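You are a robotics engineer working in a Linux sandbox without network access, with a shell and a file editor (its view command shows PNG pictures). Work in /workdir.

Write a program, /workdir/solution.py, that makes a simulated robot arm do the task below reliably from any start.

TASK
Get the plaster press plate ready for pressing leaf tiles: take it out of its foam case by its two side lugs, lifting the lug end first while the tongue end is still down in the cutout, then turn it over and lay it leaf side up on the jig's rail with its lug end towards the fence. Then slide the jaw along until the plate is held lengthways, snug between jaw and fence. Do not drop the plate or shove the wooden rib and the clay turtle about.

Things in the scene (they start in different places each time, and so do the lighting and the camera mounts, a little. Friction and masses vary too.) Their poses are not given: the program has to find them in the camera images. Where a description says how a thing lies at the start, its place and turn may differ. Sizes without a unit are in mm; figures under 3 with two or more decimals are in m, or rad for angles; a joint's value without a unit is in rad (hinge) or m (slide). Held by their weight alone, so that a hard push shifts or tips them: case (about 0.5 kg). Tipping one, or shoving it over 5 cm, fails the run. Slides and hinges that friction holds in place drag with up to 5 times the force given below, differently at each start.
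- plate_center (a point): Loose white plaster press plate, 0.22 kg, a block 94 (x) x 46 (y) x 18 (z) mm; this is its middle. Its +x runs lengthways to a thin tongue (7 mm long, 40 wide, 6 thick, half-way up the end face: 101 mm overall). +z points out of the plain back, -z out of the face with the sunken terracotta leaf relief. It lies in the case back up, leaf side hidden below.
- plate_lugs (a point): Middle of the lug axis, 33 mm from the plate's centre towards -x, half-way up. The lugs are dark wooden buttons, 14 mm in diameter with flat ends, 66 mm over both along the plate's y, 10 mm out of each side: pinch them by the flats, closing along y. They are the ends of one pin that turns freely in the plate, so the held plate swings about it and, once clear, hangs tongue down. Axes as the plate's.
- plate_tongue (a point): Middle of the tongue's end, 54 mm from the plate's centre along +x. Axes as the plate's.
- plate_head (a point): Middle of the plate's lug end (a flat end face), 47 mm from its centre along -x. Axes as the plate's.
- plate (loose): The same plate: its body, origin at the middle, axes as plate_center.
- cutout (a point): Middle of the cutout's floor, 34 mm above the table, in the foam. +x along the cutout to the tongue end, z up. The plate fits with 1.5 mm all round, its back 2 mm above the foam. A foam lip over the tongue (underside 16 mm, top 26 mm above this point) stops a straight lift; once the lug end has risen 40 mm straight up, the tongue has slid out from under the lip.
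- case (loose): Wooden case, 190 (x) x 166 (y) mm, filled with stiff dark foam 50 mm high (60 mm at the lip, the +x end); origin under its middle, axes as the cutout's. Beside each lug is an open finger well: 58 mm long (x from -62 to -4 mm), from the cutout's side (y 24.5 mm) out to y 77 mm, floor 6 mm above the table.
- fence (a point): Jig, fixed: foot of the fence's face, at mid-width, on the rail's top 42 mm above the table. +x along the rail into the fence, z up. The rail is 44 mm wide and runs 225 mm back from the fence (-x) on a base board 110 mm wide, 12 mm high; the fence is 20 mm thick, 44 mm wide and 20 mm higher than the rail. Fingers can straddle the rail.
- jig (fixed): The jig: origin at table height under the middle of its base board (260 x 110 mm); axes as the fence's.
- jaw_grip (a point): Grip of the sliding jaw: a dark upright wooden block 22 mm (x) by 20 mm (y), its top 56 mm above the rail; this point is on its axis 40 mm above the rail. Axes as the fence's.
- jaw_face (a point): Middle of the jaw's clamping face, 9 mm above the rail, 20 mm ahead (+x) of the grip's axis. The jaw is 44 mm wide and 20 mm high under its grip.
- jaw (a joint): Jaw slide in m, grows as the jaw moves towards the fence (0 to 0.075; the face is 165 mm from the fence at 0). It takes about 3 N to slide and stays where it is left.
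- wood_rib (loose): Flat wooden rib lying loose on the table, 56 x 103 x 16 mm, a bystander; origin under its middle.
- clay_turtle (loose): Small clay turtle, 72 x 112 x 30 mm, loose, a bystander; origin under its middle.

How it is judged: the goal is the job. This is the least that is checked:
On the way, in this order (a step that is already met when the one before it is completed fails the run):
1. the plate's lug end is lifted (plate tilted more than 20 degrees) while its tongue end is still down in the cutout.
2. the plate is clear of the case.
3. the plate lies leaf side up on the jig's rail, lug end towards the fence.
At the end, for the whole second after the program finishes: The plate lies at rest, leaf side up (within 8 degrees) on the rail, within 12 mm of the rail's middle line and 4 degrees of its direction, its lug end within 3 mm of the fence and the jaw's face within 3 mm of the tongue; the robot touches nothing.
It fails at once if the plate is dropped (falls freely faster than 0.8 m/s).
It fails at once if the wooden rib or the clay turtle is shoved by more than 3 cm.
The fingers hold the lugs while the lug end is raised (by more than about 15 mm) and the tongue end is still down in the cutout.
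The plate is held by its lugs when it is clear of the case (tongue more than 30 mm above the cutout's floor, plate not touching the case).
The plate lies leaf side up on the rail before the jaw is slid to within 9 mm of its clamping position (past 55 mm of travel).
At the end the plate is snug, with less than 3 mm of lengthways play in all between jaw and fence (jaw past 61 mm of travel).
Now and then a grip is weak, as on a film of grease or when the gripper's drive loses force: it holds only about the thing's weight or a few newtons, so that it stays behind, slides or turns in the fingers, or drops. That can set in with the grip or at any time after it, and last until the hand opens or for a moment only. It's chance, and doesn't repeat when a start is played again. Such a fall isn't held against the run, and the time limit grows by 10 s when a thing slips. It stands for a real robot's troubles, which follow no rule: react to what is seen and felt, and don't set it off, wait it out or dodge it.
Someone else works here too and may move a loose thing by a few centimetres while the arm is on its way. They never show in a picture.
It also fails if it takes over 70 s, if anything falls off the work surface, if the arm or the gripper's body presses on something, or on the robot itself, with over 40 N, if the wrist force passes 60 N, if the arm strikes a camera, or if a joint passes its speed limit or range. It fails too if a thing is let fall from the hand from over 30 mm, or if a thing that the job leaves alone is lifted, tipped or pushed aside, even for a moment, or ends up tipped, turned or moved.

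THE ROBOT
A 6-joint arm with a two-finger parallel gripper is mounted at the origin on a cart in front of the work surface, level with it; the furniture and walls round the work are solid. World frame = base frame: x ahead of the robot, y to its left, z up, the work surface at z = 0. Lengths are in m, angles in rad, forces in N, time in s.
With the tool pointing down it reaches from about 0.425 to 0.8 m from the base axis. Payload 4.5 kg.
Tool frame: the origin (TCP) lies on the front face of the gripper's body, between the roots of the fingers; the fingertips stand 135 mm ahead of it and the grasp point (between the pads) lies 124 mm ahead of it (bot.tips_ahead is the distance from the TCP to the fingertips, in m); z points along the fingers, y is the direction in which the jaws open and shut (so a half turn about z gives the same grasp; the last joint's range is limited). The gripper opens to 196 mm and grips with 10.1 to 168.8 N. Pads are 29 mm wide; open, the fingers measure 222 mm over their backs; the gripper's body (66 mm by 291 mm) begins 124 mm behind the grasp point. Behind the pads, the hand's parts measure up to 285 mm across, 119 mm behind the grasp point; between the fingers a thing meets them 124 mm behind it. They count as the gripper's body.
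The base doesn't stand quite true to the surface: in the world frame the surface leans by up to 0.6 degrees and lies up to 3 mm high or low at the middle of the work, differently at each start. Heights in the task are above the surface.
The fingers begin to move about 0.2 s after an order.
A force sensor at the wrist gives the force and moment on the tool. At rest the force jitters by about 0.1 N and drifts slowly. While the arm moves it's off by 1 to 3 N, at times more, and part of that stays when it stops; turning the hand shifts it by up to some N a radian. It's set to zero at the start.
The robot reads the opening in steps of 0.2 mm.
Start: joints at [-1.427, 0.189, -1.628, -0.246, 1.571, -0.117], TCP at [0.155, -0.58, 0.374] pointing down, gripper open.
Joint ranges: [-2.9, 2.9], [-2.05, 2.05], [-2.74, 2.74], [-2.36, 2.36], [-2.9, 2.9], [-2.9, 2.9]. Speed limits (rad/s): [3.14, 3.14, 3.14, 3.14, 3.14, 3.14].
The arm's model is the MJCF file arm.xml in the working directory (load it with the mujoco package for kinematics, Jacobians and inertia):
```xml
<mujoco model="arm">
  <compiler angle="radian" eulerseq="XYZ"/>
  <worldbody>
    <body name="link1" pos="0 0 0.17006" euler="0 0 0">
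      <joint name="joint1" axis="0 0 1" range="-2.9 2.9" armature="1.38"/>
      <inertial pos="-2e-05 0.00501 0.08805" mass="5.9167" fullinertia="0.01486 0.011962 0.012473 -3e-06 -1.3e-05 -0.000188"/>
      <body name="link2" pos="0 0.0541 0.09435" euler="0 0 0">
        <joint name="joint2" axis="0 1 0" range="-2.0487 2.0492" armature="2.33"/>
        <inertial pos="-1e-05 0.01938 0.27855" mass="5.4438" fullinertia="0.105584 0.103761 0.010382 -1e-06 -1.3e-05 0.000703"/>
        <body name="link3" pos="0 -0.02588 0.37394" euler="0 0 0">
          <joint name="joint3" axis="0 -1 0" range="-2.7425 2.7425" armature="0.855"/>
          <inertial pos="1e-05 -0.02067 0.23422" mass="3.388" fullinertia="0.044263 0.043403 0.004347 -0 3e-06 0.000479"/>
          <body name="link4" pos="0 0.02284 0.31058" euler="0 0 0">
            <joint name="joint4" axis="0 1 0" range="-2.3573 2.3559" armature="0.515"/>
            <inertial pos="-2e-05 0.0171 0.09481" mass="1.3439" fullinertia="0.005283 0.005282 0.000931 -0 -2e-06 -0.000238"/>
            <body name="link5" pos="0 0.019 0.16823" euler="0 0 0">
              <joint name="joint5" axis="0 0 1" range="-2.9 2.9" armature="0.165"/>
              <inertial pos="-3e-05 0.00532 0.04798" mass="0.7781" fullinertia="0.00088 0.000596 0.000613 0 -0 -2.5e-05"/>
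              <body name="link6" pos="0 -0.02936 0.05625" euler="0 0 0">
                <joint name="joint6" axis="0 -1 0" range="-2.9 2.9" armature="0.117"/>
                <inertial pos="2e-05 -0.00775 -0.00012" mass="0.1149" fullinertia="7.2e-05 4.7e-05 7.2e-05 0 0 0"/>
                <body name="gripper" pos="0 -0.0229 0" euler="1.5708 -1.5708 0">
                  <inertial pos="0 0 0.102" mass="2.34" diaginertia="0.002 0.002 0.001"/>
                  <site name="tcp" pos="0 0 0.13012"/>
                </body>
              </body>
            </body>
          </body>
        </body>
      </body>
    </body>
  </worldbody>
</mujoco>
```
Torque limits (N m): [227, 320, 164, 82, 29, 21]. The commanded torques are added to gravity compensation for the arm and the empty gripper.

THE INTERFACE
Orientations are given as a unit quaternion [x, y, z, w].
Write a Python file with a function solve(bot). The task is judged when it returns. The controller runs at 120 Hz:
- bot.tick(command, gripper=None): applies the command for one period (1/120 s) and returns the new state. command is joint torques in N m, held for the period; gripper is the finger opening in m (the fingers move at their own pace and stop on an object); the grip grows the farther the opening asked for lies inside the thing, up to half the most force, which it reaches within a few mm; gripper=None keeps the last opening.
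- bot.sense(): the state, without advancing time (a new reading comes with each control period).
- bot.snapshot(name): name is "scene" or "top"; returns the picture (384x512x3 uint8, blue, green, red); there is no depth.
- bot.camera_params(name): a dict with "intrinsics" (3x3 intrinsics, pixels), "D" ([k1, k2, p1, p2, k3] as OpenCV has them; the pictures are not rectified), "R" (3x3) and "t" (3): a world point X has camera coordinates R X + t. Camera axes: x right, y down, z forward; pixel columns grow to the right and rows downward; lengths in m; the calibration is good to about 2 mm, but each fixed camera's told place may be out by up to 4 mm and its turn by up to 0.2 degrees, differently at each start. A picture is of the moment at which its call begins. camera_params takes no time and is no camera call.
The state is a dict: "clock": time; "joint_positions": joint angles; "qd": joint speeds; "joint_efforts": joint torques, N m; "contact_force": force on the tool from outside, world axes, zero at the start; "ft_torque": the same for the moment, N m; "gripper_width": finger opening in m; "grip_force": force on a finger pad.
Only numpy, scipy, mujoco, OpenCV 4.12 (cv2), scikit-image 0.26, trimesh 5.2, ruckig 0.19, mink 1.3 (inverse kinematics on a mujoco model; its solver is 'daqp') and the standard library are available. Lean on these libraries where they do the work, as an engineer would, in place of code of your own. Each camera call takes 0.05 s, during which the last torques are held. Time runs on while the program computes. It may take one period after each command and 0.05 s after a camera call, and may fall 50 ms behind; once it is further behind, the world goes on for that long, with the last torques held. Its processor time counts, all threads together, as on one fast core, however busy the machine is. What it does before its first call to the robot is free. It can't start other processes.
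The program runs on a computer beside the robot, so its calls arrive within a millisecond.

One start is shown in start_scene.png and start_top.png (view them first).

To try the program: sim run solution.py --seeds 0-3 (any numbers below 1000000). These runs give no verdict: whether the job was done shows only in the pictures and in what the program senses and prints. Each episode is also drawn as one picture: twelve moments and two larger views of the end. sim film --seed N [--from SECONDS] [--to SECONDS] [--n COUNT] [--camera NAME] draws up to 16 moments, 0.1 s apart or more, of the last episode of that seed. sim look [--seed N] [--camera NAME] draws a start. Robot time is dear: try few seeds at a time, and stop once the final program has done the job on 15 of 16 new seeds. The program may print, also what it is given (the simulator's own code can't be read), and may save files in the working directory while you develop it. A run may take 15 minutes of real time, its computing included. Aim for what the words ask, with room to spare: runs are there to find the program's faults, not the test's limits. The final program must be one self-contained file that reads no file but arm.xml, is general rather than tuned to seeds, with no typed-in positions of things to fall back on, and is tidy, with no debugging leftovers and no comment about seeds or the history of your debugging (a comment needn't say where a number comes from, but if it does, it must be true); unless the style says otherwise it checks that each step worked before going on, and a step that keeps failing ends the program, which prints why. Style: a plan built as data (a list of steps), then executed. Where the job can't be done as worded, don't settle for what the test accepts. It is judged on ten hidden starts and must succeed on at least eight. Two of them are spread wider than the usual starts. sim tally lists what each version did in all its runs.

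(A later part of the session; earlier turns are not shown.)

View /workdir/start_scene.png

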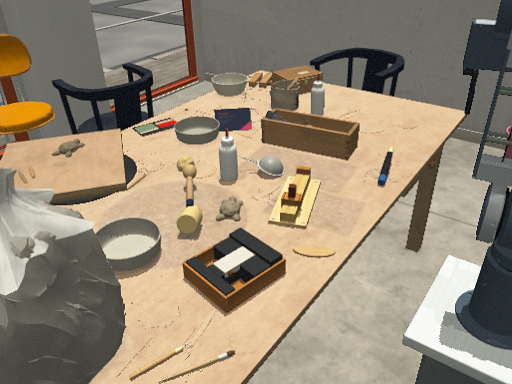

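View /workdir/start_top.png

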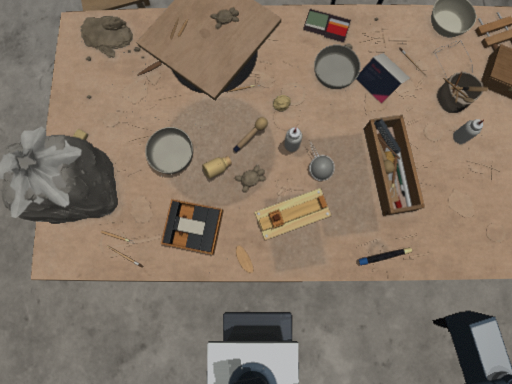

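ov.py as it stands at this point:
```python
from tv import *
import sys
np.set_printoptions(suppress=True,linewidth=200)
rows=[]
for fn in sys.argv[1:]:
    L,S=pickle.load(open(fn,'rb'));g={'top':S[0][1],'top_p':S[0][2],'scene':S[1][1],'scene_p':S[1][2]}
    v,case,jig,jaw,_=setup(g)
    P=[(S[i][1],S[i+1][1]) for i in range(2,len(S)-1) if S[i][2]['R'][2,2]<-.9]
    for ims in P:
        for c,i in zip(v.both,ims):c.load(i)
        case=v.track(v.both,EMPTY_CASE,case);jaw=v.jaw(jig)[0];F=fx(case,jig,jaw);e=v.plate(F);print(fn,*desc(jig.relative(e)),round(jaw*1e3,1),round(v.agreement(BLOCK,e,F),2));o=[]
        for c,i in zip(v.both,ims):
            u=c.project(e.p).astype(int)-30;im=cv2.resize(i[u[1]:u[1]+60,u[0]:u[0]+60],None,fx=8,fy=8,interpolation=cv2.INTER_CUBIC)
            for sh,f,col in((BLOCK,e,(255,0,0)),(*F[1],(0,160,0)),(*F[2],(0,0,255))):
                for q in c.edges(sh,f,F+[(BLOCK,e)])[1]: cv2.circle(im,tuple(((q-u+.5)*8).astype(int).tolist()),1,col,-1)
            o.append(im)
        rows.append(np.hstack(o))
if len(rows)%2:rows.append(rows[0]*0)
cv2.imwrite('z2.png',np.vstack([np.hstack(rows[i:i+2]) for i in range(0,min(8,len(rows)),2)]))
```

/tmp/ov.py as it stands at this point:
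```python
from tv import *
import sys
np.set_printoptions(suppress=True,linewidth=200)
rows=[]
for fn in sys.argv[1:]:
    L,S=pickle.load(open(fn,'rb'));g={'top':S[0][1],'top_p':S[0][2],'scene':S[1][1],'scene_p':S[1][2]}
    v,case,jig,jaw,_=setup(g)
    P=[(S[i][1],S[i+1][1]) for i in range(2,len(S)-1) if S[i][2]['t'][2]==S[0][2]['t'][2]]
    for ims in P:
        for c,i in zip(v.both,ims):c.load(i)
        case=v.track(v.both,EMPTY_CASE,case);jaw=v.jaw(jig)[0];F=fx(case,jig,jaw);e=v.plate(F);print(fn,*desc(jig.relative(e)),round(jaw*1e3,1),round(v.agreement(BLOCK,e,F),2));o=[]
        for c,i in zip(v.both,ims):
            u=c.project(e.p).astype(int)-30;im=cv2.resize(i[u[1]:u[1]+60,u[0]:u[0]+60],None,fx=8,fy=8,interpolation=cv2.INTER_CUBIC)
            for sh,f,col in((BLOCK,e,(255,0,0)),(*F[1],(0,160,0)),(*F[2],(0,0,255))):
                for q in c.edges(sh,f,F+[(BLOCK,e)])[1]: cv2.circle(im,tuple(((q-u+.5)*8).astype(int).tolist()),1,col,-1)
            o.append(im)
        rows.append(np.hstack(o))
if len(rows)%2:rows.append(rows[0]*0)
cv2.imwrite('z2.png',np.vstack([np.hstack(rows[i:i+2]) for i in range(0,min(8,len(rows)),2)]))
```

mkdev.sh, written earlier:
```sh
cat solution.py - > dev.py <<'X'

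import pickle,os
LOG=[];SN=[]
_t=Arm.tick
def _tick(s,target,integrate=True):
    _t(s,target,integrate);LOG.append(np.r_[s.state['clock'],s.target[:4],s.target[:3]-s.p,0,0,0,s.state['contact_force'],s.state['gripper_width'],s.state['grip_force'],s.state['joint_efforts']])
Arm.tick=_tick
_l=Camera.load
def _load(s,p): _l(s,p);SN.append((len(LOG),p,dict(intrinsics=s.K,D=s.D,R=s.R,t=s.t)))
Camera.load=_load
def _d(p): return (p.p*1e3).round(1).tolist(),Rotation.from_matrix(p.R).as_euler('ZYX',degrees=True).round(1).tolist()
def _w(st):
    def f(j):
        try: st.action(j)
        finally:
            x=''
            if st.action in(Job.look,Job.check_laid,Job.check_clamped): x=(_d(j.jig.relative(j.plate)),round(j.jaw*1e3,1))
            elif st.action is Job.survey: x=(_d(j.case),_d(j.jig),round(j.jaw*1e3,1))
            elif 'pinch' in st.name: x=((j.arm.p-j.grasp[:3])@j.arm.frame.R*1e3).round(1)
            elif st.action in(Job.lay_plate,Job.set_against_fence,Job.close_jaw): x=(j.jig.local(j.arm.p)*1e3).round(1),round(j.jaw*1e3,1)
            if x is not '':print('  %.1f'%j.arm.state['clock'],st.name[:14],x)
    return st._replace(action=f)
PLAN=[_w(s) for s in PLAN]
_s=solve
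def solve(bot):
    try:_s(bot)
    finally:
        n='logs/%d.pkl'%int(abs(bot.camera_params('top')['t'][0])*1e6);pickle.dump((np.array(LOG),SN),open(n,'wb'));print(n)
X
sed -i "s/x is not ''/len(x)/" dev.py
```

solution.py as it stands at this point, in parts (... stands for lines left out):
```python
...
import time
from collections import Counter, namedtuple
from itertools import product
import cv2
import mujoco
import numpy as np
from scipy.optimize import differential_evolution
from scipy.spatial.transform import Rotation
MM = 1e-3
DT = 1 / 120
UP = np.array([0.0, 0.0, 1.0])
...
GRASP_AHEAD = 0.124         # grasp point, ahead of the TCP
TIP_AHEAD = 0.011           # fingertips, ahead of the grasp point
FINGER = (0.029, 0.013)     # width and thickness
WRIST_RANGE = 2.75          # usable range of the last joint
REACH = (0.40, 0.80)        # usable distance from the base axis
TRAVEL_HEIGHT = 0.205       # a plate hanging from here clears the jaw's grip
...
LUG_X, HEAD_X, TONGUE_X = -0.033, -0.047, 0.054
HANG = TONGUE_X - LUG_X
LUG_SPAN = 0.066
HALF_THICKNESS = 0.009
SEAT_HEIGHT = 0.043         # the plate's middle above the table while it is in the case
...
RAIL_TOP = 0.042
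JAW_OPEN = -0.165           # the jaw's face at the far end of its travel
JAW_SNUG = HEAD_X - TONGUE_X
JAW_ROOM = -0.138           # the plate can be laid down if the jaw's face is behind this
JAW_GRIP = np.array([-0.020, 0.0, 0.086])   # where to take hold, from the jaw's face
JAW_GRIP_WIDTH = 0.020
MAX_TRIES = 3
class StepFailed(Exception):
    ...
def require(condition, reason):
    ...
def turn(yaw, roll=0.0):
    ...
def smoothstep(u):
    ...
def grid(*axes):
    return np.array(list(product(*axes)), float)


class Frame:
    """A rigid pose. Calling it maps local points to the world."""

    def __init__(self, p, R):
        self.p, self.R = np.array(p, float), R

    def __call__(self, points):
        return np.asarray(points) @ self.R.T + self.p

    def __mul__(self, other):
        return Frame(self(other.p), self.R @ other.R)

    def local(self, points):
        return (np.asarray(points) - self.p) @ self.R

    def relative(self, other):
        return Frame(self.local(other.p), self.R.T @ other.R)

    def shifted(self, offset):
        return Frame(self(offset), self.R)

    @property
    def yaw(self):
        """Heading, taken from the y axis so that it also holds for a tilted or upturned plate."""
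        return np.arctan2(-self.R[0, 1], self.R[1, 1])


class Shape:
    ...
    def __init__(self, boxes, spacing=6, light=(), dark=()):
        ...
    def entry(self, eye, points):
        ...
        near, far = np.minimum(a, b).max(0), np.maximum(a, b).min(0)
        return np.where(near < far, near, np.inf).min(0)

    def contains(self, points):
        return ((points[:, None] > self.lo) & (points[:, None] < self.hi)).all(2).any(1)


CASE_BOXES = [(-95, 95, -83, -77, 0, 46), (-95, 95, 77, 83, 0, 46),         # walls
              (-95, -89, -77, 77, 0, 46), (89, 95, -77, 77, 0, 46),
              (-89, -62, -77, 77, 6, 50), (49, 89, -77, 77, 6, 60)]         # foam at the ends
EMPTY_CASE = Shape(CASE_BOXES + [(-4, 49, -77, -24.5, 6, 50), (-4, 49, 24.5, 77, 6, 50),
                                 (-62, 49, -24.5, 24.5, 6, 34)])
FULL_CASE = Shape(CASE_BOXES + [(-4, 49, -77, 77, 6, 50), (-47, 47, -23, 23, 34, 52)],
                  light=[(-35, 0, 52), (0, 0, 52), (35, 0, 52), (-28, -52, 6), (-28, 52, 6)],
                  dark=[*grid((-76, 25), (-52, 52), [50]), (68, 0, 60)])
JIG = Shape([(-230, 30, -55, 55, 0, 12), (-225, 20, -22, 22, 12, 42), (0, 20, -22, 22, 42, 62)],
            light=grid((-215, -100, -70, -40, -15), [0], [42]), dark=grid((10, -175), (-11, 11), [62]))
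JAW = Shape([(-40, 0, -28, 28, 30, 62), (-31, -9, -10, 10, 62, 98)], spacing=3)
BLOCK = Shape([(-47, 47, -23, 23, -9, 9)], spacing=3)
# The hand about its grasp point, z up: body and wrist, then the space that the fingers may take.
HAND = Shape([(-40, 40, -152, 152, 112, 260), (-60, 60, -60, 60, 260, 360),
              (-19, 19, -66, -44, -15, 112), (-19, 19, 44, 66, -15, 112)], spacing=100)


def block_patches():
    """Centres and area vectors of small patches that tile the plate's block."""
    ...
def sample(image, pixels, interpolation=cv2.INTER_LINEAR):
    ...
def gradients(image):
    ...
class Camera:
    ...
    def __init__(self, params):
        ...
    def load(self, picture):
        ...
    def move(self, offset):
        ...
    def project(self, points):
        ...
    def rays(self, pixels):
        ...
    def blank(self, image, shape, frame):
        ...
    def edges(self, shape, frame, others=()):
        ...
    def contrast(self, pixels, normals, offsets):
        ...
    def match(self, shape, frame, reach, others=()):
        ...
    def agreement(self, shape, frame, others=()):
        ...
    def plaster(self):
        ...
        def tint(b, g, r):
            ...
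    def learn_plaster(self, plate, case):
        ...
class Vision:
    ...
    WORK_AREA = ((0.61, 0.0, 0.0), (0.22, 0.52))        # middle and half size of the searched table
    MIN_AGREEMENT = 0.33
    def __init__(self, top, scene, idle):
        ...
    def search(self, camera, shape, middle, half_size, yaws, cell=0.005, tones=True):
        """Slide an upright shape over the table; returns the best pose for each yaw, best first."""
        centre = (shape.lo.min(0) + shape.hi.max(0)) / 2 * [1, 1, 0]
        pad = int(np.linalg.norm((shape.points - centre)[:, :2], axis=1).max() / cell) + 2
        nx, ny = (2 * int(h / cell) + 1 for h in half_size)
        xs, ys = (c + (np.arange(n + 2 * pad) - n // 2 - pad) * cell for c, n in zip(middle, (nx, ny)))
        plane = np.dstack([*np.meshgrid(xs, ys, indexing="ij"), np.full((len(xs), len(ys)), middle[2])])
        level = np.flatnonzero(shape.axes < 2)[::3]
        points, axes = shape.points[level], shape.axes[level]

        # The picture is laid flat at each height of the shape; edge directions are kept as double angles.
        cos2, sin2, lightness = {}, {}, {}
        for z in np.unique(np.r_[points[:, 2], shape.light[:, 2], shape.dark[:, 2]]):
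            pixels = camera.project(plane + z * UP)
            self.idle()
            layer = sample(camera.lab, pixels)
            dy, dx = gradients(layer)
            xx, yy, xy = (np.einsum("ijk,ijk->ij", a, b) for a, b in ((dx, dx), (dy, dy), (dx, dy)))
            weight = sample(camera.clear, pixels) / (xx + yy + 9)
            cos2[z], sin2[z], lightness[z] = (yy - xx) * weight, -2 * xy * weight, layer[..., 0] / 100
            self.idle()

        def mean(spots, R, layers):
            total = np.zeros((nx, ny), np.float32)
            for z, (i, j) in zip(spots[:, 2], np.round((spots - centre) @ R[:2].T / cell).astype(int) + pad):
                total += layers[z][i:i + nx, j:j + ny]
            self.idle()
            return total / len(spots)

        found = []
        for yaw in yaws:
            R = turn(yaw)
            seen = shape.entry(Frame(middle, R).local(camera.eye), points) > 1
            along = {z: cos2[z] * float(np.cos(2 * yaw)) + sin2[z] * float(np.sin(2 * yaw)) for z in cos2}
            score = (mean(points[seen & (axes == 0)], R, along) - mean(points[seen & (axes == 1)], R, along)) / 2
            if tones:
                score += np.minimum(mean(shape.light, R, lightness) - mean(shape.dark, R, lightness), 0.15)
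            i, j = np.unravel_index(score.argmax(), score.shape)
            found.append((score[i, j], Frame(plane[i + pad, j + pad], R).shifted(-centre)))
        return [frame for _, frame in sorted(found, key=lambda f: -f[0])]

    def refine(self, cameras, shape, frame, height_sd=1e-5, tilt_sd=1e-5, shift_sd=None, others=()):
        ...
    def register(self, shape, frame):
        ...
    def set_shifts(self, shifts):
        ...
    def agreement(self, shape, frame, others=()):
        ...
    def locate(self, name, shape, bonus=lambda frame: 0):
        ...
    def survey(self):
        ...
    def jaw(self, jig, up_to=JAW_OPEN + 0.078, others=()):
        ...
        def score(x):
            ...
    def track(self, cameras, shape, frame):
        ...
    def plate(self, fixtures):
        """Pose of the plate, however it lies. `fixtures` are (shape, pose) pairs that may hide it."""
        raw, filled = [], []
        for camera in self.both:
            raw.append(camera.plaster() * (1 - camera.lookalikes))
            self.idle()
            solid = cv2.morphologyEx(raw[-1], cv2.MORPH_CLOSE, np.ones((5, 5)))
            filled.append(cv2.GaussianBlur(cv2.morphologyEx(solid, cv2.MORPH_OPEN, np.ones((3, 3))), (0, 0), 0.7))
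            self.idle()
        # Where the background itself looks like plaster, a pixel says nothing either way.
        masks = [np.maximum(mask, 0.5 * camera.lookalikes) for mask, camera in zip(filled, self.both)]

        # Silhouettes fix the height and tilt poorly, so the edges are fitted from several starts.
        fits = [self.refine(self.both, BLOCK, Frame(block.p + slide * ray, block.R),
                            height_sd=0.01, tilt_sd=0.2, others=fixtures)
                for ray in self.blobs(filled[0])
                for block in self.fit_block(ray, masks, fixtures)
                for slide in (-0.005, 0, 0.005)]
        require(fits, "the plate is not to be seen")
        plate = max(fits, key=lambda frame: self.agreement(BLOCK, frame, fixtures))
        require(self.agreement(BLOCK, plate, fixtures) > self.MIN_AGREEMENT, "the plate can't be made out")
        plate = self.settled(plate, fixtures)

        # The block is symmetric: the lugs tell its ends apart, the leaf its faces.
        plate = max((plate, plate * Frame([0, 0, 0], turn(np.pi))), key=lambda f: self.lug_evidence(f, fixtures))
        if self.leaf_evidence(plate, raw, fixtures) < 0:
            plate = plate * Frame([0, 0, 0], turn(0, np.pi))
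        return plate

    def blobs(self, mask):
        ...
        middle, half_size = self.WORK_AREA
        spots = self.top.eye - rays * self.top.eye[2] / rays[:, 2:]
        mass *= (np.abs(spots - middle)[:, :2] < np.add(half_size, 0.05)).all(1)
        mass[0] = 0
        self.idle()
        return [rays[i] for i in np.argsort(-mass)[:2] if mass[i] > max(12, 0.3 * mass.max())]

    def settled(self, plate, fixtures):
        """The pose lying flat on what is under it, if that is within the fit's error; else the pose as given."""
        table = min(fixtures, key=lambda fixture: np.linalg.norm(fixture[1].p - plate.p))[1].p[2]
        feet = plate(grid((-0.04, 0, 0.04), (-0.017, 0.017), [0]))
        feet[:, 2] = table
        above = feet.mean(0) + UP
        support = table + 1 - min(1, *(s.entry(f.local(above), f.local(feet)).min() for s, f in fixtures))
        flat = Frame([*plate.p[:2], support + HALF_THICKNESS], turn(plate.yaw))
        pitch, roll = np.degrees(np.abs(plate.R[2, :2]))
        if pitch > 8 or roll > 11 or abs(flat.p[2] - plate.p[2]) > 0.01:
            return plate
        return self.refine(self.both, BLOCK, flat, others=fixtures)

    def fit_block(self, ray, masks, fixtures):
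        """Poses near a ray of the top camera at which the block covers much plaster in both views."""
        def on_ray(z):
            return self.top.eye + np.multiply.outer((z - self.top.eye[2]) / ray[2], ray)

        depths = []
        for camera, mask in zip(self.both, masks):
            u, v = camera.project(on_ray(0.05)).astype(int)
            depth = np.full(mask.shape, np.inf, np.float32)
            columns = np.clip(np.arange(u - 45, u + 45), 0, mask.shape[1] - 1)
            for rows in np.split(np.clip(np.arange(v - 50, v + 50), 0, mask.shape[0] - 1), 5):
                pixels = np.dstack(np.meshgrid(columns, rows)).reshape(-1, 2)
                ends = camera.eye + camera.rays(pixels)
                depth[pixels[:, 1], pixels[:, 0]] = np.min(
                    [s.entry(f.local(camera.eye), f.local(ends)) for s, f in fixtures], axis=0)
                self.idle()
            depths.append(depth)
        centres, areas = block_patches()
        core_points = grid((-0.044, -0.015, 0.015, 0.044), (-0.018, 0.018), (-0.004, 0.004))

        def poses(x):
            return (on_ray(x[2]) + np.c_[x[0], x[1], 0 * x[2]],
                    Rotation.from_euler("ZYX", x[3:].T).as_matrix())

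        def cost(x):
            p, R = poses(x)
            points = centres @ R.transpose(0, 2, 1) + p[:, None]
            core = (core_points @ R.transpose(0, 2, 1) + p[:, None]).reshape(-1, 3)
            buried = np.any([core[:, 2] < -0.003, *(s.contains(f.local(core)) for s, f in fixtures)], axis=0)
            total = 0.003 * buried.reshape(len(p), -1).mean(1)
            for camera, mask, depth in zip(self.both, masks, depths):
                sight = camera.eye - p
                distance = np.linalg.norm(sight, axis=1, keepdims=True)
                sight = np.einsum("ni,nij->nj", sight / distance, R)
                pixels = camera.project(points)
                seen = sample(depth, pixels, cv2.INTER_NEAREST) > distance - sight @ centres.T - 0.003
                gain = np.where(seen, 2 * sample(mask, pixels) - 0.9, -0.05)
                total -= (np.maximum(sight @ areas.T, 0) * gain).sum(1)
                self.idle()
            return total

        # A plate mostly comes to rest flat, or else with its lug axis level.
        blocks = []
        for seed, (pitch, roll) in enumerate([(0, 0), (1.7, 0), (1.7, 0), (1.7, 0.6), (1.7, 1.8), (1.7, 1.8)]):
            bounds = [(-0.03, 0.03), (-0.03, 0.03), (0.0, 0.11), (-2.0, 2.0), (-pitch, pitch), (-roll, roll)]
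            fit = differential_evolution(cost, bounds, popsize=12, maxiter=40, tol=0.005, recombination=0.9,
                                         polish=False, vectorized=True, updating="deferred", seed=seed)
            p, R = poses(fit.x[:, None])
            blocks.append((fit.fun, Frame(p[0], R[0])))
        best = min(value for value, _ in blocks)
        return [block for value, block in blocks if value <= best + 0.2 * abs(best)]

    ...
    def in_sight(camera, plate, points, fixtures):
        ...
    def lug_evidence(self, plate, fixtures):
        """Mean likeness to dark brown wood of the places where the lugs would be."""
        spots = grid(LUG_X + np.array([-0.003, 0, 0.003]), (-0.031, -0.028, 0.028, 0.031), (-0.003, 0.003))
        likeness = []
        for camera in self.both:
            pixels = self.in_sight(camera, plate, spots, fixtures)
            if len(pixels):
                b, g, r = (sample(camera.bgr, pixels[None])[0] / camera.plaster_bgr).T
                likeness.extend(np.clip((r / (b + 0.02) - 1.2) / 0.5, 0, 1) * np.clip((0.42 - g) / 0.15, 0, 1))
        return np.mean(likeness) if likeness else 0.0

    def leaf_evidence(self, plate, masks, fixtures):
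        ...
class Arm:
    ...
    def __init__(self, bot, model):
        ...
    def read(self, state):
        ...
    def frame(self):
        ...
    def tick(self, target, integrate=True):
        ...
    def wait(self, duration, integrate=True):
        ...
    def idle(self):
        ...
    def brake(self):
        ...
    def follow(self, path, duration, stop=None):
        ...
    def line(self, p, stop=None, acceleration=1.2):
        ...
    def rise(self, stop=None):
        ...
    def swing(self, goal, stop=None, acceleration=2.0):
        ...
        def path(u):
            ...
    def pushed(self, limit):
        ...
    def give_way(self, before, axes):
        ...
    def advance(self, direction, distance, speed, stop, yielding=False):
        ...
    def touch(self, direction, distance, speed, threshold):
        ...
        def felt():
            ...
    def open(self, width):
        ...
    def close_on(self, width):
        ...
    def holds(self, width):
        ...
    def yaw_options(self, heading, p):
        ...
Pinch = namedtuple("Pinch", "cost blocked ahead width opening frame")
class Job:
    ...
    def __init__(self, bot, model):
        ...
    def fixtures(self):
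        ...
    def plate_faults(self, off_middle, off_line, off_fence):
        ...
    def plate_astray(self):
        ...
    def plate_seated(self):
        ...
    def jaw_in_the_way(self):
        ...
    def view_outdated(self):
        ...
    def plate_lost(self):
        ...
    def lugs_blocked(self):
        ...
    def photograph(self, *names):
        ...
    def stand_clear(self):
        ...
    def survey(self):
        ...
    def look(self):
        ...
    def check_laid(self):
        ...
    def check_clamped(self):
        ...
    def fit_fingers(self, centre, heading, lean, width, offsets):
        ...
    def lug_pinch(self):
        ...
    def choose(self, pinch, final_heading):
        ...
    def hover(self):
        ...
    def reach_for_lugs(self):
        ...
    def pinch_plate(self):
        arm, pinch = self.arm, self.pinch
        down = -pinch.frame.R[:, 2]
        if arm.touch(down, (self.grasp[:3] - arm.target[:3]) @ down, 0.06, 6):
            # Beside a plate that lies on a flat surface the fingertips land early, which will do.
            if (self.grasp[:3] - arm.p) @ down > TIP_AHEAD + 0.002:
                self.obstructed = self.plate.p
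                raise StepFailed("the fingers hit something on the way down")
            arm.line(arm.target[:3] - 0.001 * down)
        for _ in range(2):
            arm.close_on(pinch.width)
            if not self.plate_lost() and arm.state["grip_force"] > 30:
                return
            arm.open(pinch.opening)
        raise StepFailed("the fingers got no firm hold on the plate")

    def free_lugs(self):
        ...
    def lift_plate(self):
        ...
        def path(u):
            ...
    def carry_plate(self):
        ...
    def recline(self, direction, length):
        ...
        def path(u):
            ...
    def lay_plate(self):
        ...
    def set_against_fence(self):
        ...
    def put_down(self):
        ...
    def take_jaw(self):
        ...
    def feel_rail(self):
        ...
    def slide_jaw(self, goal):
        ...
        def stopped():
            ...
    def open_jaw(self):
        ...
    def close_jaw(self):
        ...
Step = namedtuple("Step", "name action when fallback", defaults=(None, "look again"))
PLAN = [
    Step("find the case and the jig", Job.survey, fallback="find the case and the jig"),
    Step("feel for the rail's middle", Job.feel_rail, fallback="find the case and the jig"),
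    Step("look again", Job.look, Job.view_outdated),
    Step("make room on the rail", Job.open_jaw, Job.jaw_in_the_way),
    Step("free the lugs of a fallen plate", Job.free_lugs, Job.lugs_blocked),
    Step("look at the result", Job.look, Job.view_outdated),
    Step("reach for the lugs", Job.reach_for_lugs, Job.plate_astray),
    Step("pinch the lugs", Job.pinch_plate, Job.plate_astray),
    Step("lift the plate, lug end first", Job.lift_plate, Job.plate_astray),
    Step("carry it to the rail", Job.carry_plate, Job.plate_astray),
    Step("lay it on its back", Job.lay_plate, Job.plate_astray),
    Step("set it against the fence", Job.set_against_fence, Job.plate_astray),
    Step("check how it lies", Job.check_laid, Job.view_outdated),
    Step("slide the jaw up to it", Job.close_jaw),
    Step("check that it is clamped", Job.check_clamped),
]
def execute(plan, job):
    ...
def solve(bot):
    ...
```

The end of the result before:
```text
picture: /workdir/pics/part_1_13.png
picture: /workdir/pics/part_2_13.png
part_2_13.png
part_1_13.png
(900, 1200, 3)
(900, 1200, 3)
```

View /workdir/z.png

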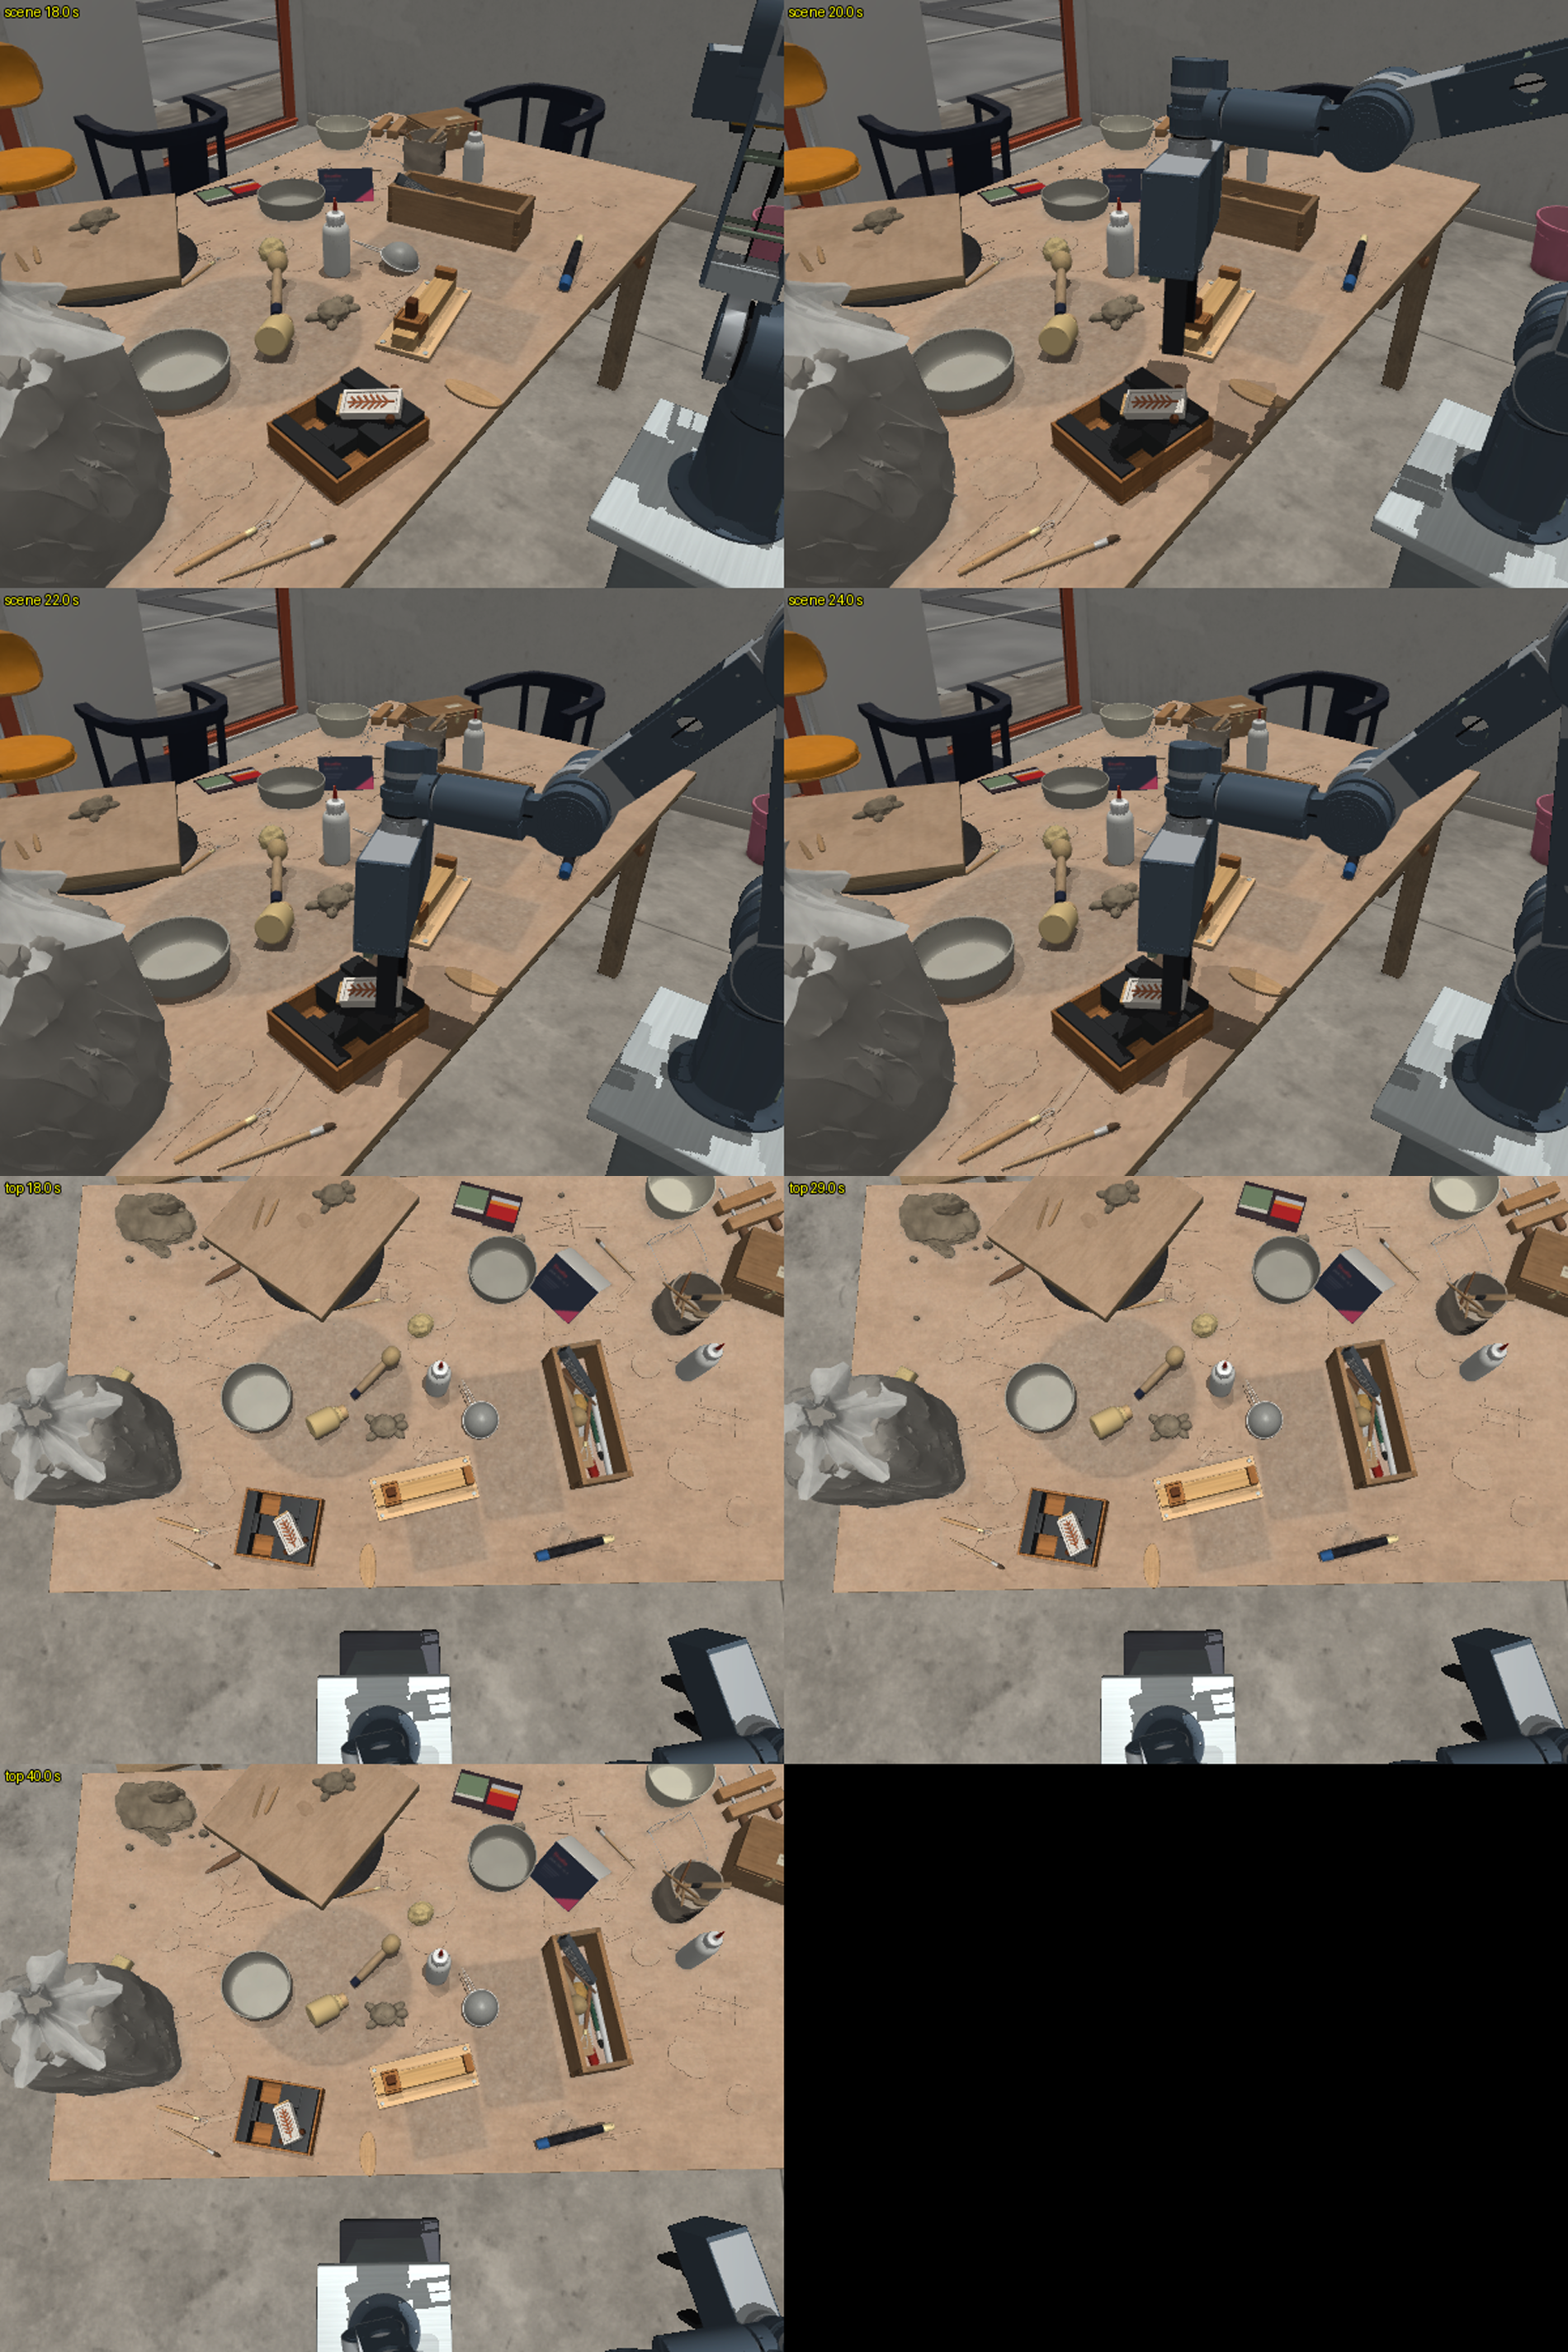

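```bash
cd /workdir; python - <<'E'
s=open('solution.py').read()
def rep(a,b):
    global s
    assert a in s,a
    s=s.replace(a,b)
a=s.index("CASE_BOXES = ");b=s.index("                  light=[(-35")
s=s[:a]+'''CASE_BOXES = [(-95, 95, -83, -77, 0, 46), (-95, 95, 77, 83, 0, 46),         # walls
              (-95, -89, -77, 77, 0, 46), (89, 95, -77, 77, 0, 46),
              (-89, -62, -77, 77, 6, 50), (49, 89, -77, 77, 50, 60)]        # foam at the lug end; lip
EMPTY_CASE = Shape(CASE_BOXES + [(-4, 56, -77, -24.5, 6, 50), (-4, 56, 24.5, 77, 6, 50),
                                 (56, 89, -77, 77, 6, 50), (-62, 56, -24.5, 24.5, 6, 34),
                                 (-92, 92, -80, 80, 0, 6)])
FULL_CASE = Shape(CASE_BOXES + [(-4, 89, -77, 77, 6, 50), (-47, 47, -23, 23, 34, 52)],
'''+s[b:]
a=s.index("        require(fits, \"the plate is not");b=s.index("        if self.leaf_evidence(plate")
s=s[:a]+'''        require(fits, "the plate is not to be seen")

        # The block is symmetric: the lugs tell its ends apart, the leaf its faces.
        fits = [max((fit, fit * Frame([0, 0, 0], turn(np.pi))), key=lambda f: self.lug_evidence(f, fixtures))
                for fit in fits]
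        # A pose in which the plate could rest is preferred, even if its edges fit somewhat less well.
        scored = [(self.agreement(BLOCK, fit, fixtures) + bonus, fit)
                  for bonus, group in ((0.0, fits), (0.25, self.settled(fits, fixtures))) for fit in group]
        _, plate = max(scored, key=lambda entry: entry[0])
        require(self.agreement(BLOCK, plate, fixtures) > self.MIN_AGREEMENT, "the plate can't be made out")
'''+s[b:]
a=s.index("    def settled(");b=s.index("    def fit_block(")
s=s[:a]+'''    def settled(self, poses, fixtures):
        """The nearby poses in which a simulated plate comes to rest on the table and the fixtures."""
        spec, shapes = mujoco.MjSpec(), mujoco.mjtGeom
        table = min(fixtures, key=lambda fixture: np.linalg.norm(fixture[1].p - poses[0].p))[1].p[2]
        spec.worldbody.add_geom(type=shapes.mjGEOM_PLANE, size=[1, 1, 1], pos=table * UP)
        body = spec.worldbody.add_body()
        body.add_freejoint()
        body.add_geom(type=shapes.mjGEOM_CYLINDER, size=[0.007, 0, 0],
                      fromto=[LUG_X, -LUG_SPAN / 2, 0, LUG_X, LUG_SPAN / 2, 0])
        origin = Frame([0, 0, 0], np.eye(3))
        for owner, parts in ((spec.worldbody, fixtures), (body, [(BLOCK, origin), (TONGUE, origin)])):
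            for shape, frame in parts:
                for lo, hi in zip(shape.lo, shape.hi):
                    owner.add_geom(type=shapes.mjGEOM_BOX, size=(hi - lo) / 2, pos=frame((hi + lo) / 2),
                                   quat=frame.quaternion)
        model = spec.compile()
        data = mujoco.MjData(model)

        def drop(pose):
            data.qpos[:] = np.r_[pose.p + 0.002 * UP, pose.quaternion]
            for _ in range(20):
                data.qvel[:] = 0
                mujoco.mj_step(model, data, 10)
                self.idle()
            return Frame(data.qpos[:3], Rotation.from_quat(data.qpos[3:], scalar_first=True).as_matrix())

        rested = []
        for pose in poses:
            rest = self.refine(self.both, BLOCK, drop(pose), others=fixtures)
            if np.linalg.norm(rest(BLOCK.corners[0]) - pose(BLOCK.corners[0]), axis=1).max() < 0.02:
                rested.append(rest)
        return rested

'''+s[b:]
rep('''# The hand about''','''TONGUE = Shape([(47, 54, -20, 20, -3, 3)])
# The hand about''')
rep('''    @property
    def yaw(self):''','''    @property
    def quaternion(self):
        return Rotation.from_matrix(self.R).as_quat(scalar_first=True)

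    @property
    def yaw(self):''')
rep('''        spots = grid(LUG_X''','''        self.idle()
        spots = grid(LUG_X''')
rep('arm.state["grip_force"] > 30','arm.state["grip_force"] > 55')
open('solution.py','w').write(s)
s=open('mkdev.sh').read()
s=s.replace("if x is not '':print","pickle.dump((np.array(LOG),SN),open('logs/%d.pkl'%int(abs(j.bot.camera_params('top')['t'][0])*1e6),'wb')) if st.action is Job.look else 0\n            if x is not '':print")
open('mkdev.sh','w').write(s)
E
python ov.py logs/*.pkl; rm pics/bad*; python -W ignore -u syn.py | sort -n;python tv.py | cut -c 50- 
```

```text
logs/17125.pkl [-47.1   2.5  50.9] [ 178.5   -0.  -180. ] -155.0 0.55
logs/17125.pkl [-46.7   1.8  52.9] [179.2  -1.  177. ] -100.5 0.59
logs/25689.pkl [-47.   -0.   50.9] [179.8   0.  179.9] -157.5 0.51
logs/25689.pkl [-48.2  -3.2  57.2] [-177.    -4.4 -178.1] -101.0 0.61
logs/26449.pkl [-47.3   2.3  50.9] [-179.2   -0.  -180. ] -157.5 0.58
logs/26449.pkl [-47.    1.2  54.8] [-178.    -4.7 -179.9] -101.5 0.61
logs/27219.pkl [-46.9   6.   50.9] [ 178.6   -0.  -180. ] -156.5 0.59
logs/27219.pkl [-46.6   5.9  50.9] [ 178.8   -0.  -179.9] -101.5 0.59
logs/27722.pkl [-47.2   3.2  50.9] [178.1  -0.  180. ] -165.5 0.55
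logs/27722.pkl [-46.9   2.8  50.9] [ 179.   -0. -180.] -101.5 0.59
logs/27724.pkl [-47.    4.   50.9] [ 179.   -0. -180.] -162.0 0.55
logs/27724.pkl [-47.1   3.3  53.8] [-179.6   -1.3  176.6] -101.0 0.74
logs/31476.pkl [-47.2   2.9  50.9] [ 178.7   -0.  -180. ] -159.0 0.63
logs/31476.pkl [-46.8   2.7  50.9] [ 180.   -0. -180.] -101.5 0.7
logs/35011.pkl [-75.8  -4.   50.9] [174.4  -0.  179.9] -152.5 0.61
logs/35011.pkl [-47.5   1.1  50.9] [179.8  -0.  179.9] -152.5 0.61
logs/35011.pkl [-47.8   0.3  53.4] [179.1   0.6 175. ] -100.5 0.72
logs/39368.pkl [-46.9   1.8  50.9] [ 179.4   -0.  -180. ] -154.0 0.56
logs/39368.pkl [-47.3   1.3  52.8] [-180.     1.4  178.1] -100.5 0.66
logs/45134.pkl [-503.6   -0.2   50.2] [-19.9  11.    0.5] -154.0 0.82
logs/45134.pkl [-47.    0.5  50.9] [-179.7   -0.  -179.9] -154.0 0.68
logs/45134.pkl [-47.1   0.1  52.1] [-179.1   -0.5  177.8] -100.0 0.73
logs/49628.pkl [-47.3   0.4  50.9] [-179.2   -0.   180. ] -159.5 0.61
logs/49628.pkl [-47.7  -0.5  54.1] [-179.3    0.1  177.8] -99.5 0.71
logs/59910.pkl [-47.    6.3  50.9] [ 178.5   -0.  -180. ] -165.5 0.68
logs/59910.pkl [-47.    6.2  50.9] [ 178.5   -0.  -179.9] -166.0 0.69
logs/59910.pkl [-47.    6.2  50.9] [ 178.5   -0.  -180. ] -165.5 0.69
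logs/59910.pkl [-47.    6.3  50.9] [ 178.5   -0.  -180. ] -165.5 0.69
logs/60451.pkl [-141.6   96.3    8.9] [ 176.6   -0.  -180. ] -164.0 0.69
logs/60451.pkl [-144.6   97.4    8.9] [ 175.6   -0.  -180. ] -164.0 0.68
logs/60451.pkl [-79.8   0.2  50.9] [-179.     0.   179.9] -164.0 0.68
logs/60451.pkl [-46.9   0.1  50.9] [-179.9   -0.   179.9] -164.0 0.65
logs/60451.pkl [-46.7  -0.1  50.9] [-179.6   -0.   180. ] -101.5 0.66
188 carry 5.8 1 [593.8 252.6  57.5] [-97.7  18.6   2.9] [594.8 253.1  54.1] [-97.2  14.7   2.3]
200 [0.42831312 0.58474333 0.         1.20338147 1.        ] 0.065 0.06806282722513089 2.8231346589999973
224 lower 0.3 8 [ 552.  -198.2   96.7] [-90.  90.   0.] [ 552.4 -200.1   96.5] [-82.2  86.9  -0.3]
252 lift 15.4 1 [504.7 286.9  51. ] [-79.7  11.   -0.2] [505.8 287.4  42. ] [-80.3  -0.    0. ]
258 lift 15.0 0 [505.3 284.7  50.7] [-78.6  10.8  -0. ] [506.5 285.8  42. ] [-79.1   0.    0. ]
284 up 4.0 10 [532.9 312.6  54.9] [-155.1    8.2  -16.8] [533.7 313.   51.1] [-154.9    8.1   -6.9]
330 lower 5.5 1 [ 544.7 -202.8   94.8] [-95.1  90.    0. ] [ 549.5 -209.1   94.5] [-94.7  82.5  -0.4]
366 lift 14.2 1 [491.2  89.7  48.3] [-76.6  10.2  -0.2] [492.3  90.2  40. ] [-77.3  -0.    0. ]
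372 lift 15.5 1 [488.8  96.7  49. ] [-74.1  11.1   0.2] [490.1  97.1  40. ] [-74.8   0.   -0. ]
378 lift 14.7 1 [490.1  92.   48.5] [-74.8  10.5   0.1] [491.2  92.7  40. ] [-75.7   0.    0. ]
384 lift 14.8 1 [489.9  92.9  48.6] [-76.8  10.6  -0.2] [491.   93.5  40. ] [-77.3  -0.    0. ]
396 up 7.9 0 [480.8 132.2  56.5] [-76.7  21.   -0.5] [481.3 133.9  52.2] [-76.5  15.2  -0.7]
446 carry 6.0 0 [ 661.7 -138.2   88.9] [-107.1   62.7    0. ] [ 660.7 -140.    90.7] [-106.5   68.5    0.4]
456 lower 5.6 2 [ 668.7 -139.8   89.5] [-106.3   64.3    0. ] [ 668.1 -141.4   91.1] [-107.8   69.9    0.3]
.3 -148 [0.61 0.65 0.54 1.79 1.27 0.02] [-0.6  0.1 42.9] [-0.7 -0.  -0. ]
5 -160 [0.59 0.64 0.58 1.79 1.3  0.02] [-0.2  0.2 42.9] [-0.7 -0.  -0. ]
.2 -155 [0.64 0.59 0.59 1.69 1.18 0.02] [-0.3  0.1 42.9] [-0.5 -0.  -0. ]
3 -157 [0.63 0.6  0.5  1.74 1.28 0.02] [-0.1  0.  42.9] [-0.5 -0.   0. ]
8 -156 [0.64 0.62 0.51 1.7  1.26 0.02] [-0.2 -0.1 42.9] [-0.1 -0.   0. ]
.7 -157 [0.64 0.61 0.54 1.72 1.3  0.02] [-0.1 -0.1 42.9] [-0.3 -0.   0. ]
9 -164 [0.63 0.57 0.52 1.71 1.34 0.02] [-0.6  0.3 42.9] [-0.5 -0.   0. ]
2 -160 [0.64 0.6  0.43 1.94 1.39 0.03] [-0.1  0.  42.9] [-0.4 -0.  -0. ]
6 -162 [0.64 0.59 0.5  1.78 1.41 0.02] [-0.7  0.1 42.9] [-0.1 -0.   0. ]
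.3 -165 [0.67 0.68 0.61 1.78 1.39 0.02] [ 0.2  0.3 42.9] [-0.3  0.   0. ]
.6 -154 [0.62 0.58 0.56 1.91 1.34 0.02] [-0.  -0.3 42.9] [-0.7 -0.  -0. ]
.4 -154 [0.57 0.53 0.46 1.66 1.25 0.03] [ 0.  -0.1 42.9] [-0.8  0.   0. ]
.4 -164 [0.64 0.66 0.52 1.71 1.17 0.03] [ 0.1  0.1 42.8] [-0.5  0.1 -0. ]
.5 -164 [0.64 0.6  0.59 1.69 1.32 0.02] [-0.3 -0.1 42.9] [-0.6 -0.  -0. ]
7.2 -152 [0.66 0.61 0.6  1.73 1.27 0.02] [ 0.3 -0.2 42.9] [-0. -0. -0.]
.0 -162 [0.64 0.59 0.54 1.78 1.26 0.02] [-0.4  0.1 42.9] [-0.5 -0.  -0. ]
.1 -163 [0.62 0.6  0.52 1.67 1.27 0.02] [-0.1  0.1 42.9] [-0.2 -0.  -0. ]
.9 -164 [0.62 0.56 0.54 1.74 1.28 0.02] [-0.6  0.1 42.9] [-0.6 -0.  -0. ]
.5 -147 [0.64 0.6  0.58 1.7  1.23 0.03] [-0.4 -0.3 42.8] [-0.4  0.1  0. ]
.5 -156 [0.65 0.67 0.56 1.72 1.25 0.02] [-0.1 -0.3 42.9] [-0.2 -0.  -0. ]
))
168636043250825)) (array([-48. ,   1.9,  52.4]), array([179.5,   0.3, 176.8]))
. ])) 0.5595093463626551
. ])) 0.5595583634322855
)) 0.5615664051215581
. ])) 0.5606157331519404
. ])) 0.5603149854480587
. ])) 0.561029576093623
. ])) 0.5611493851494374
)) 0.5615591943098704
```

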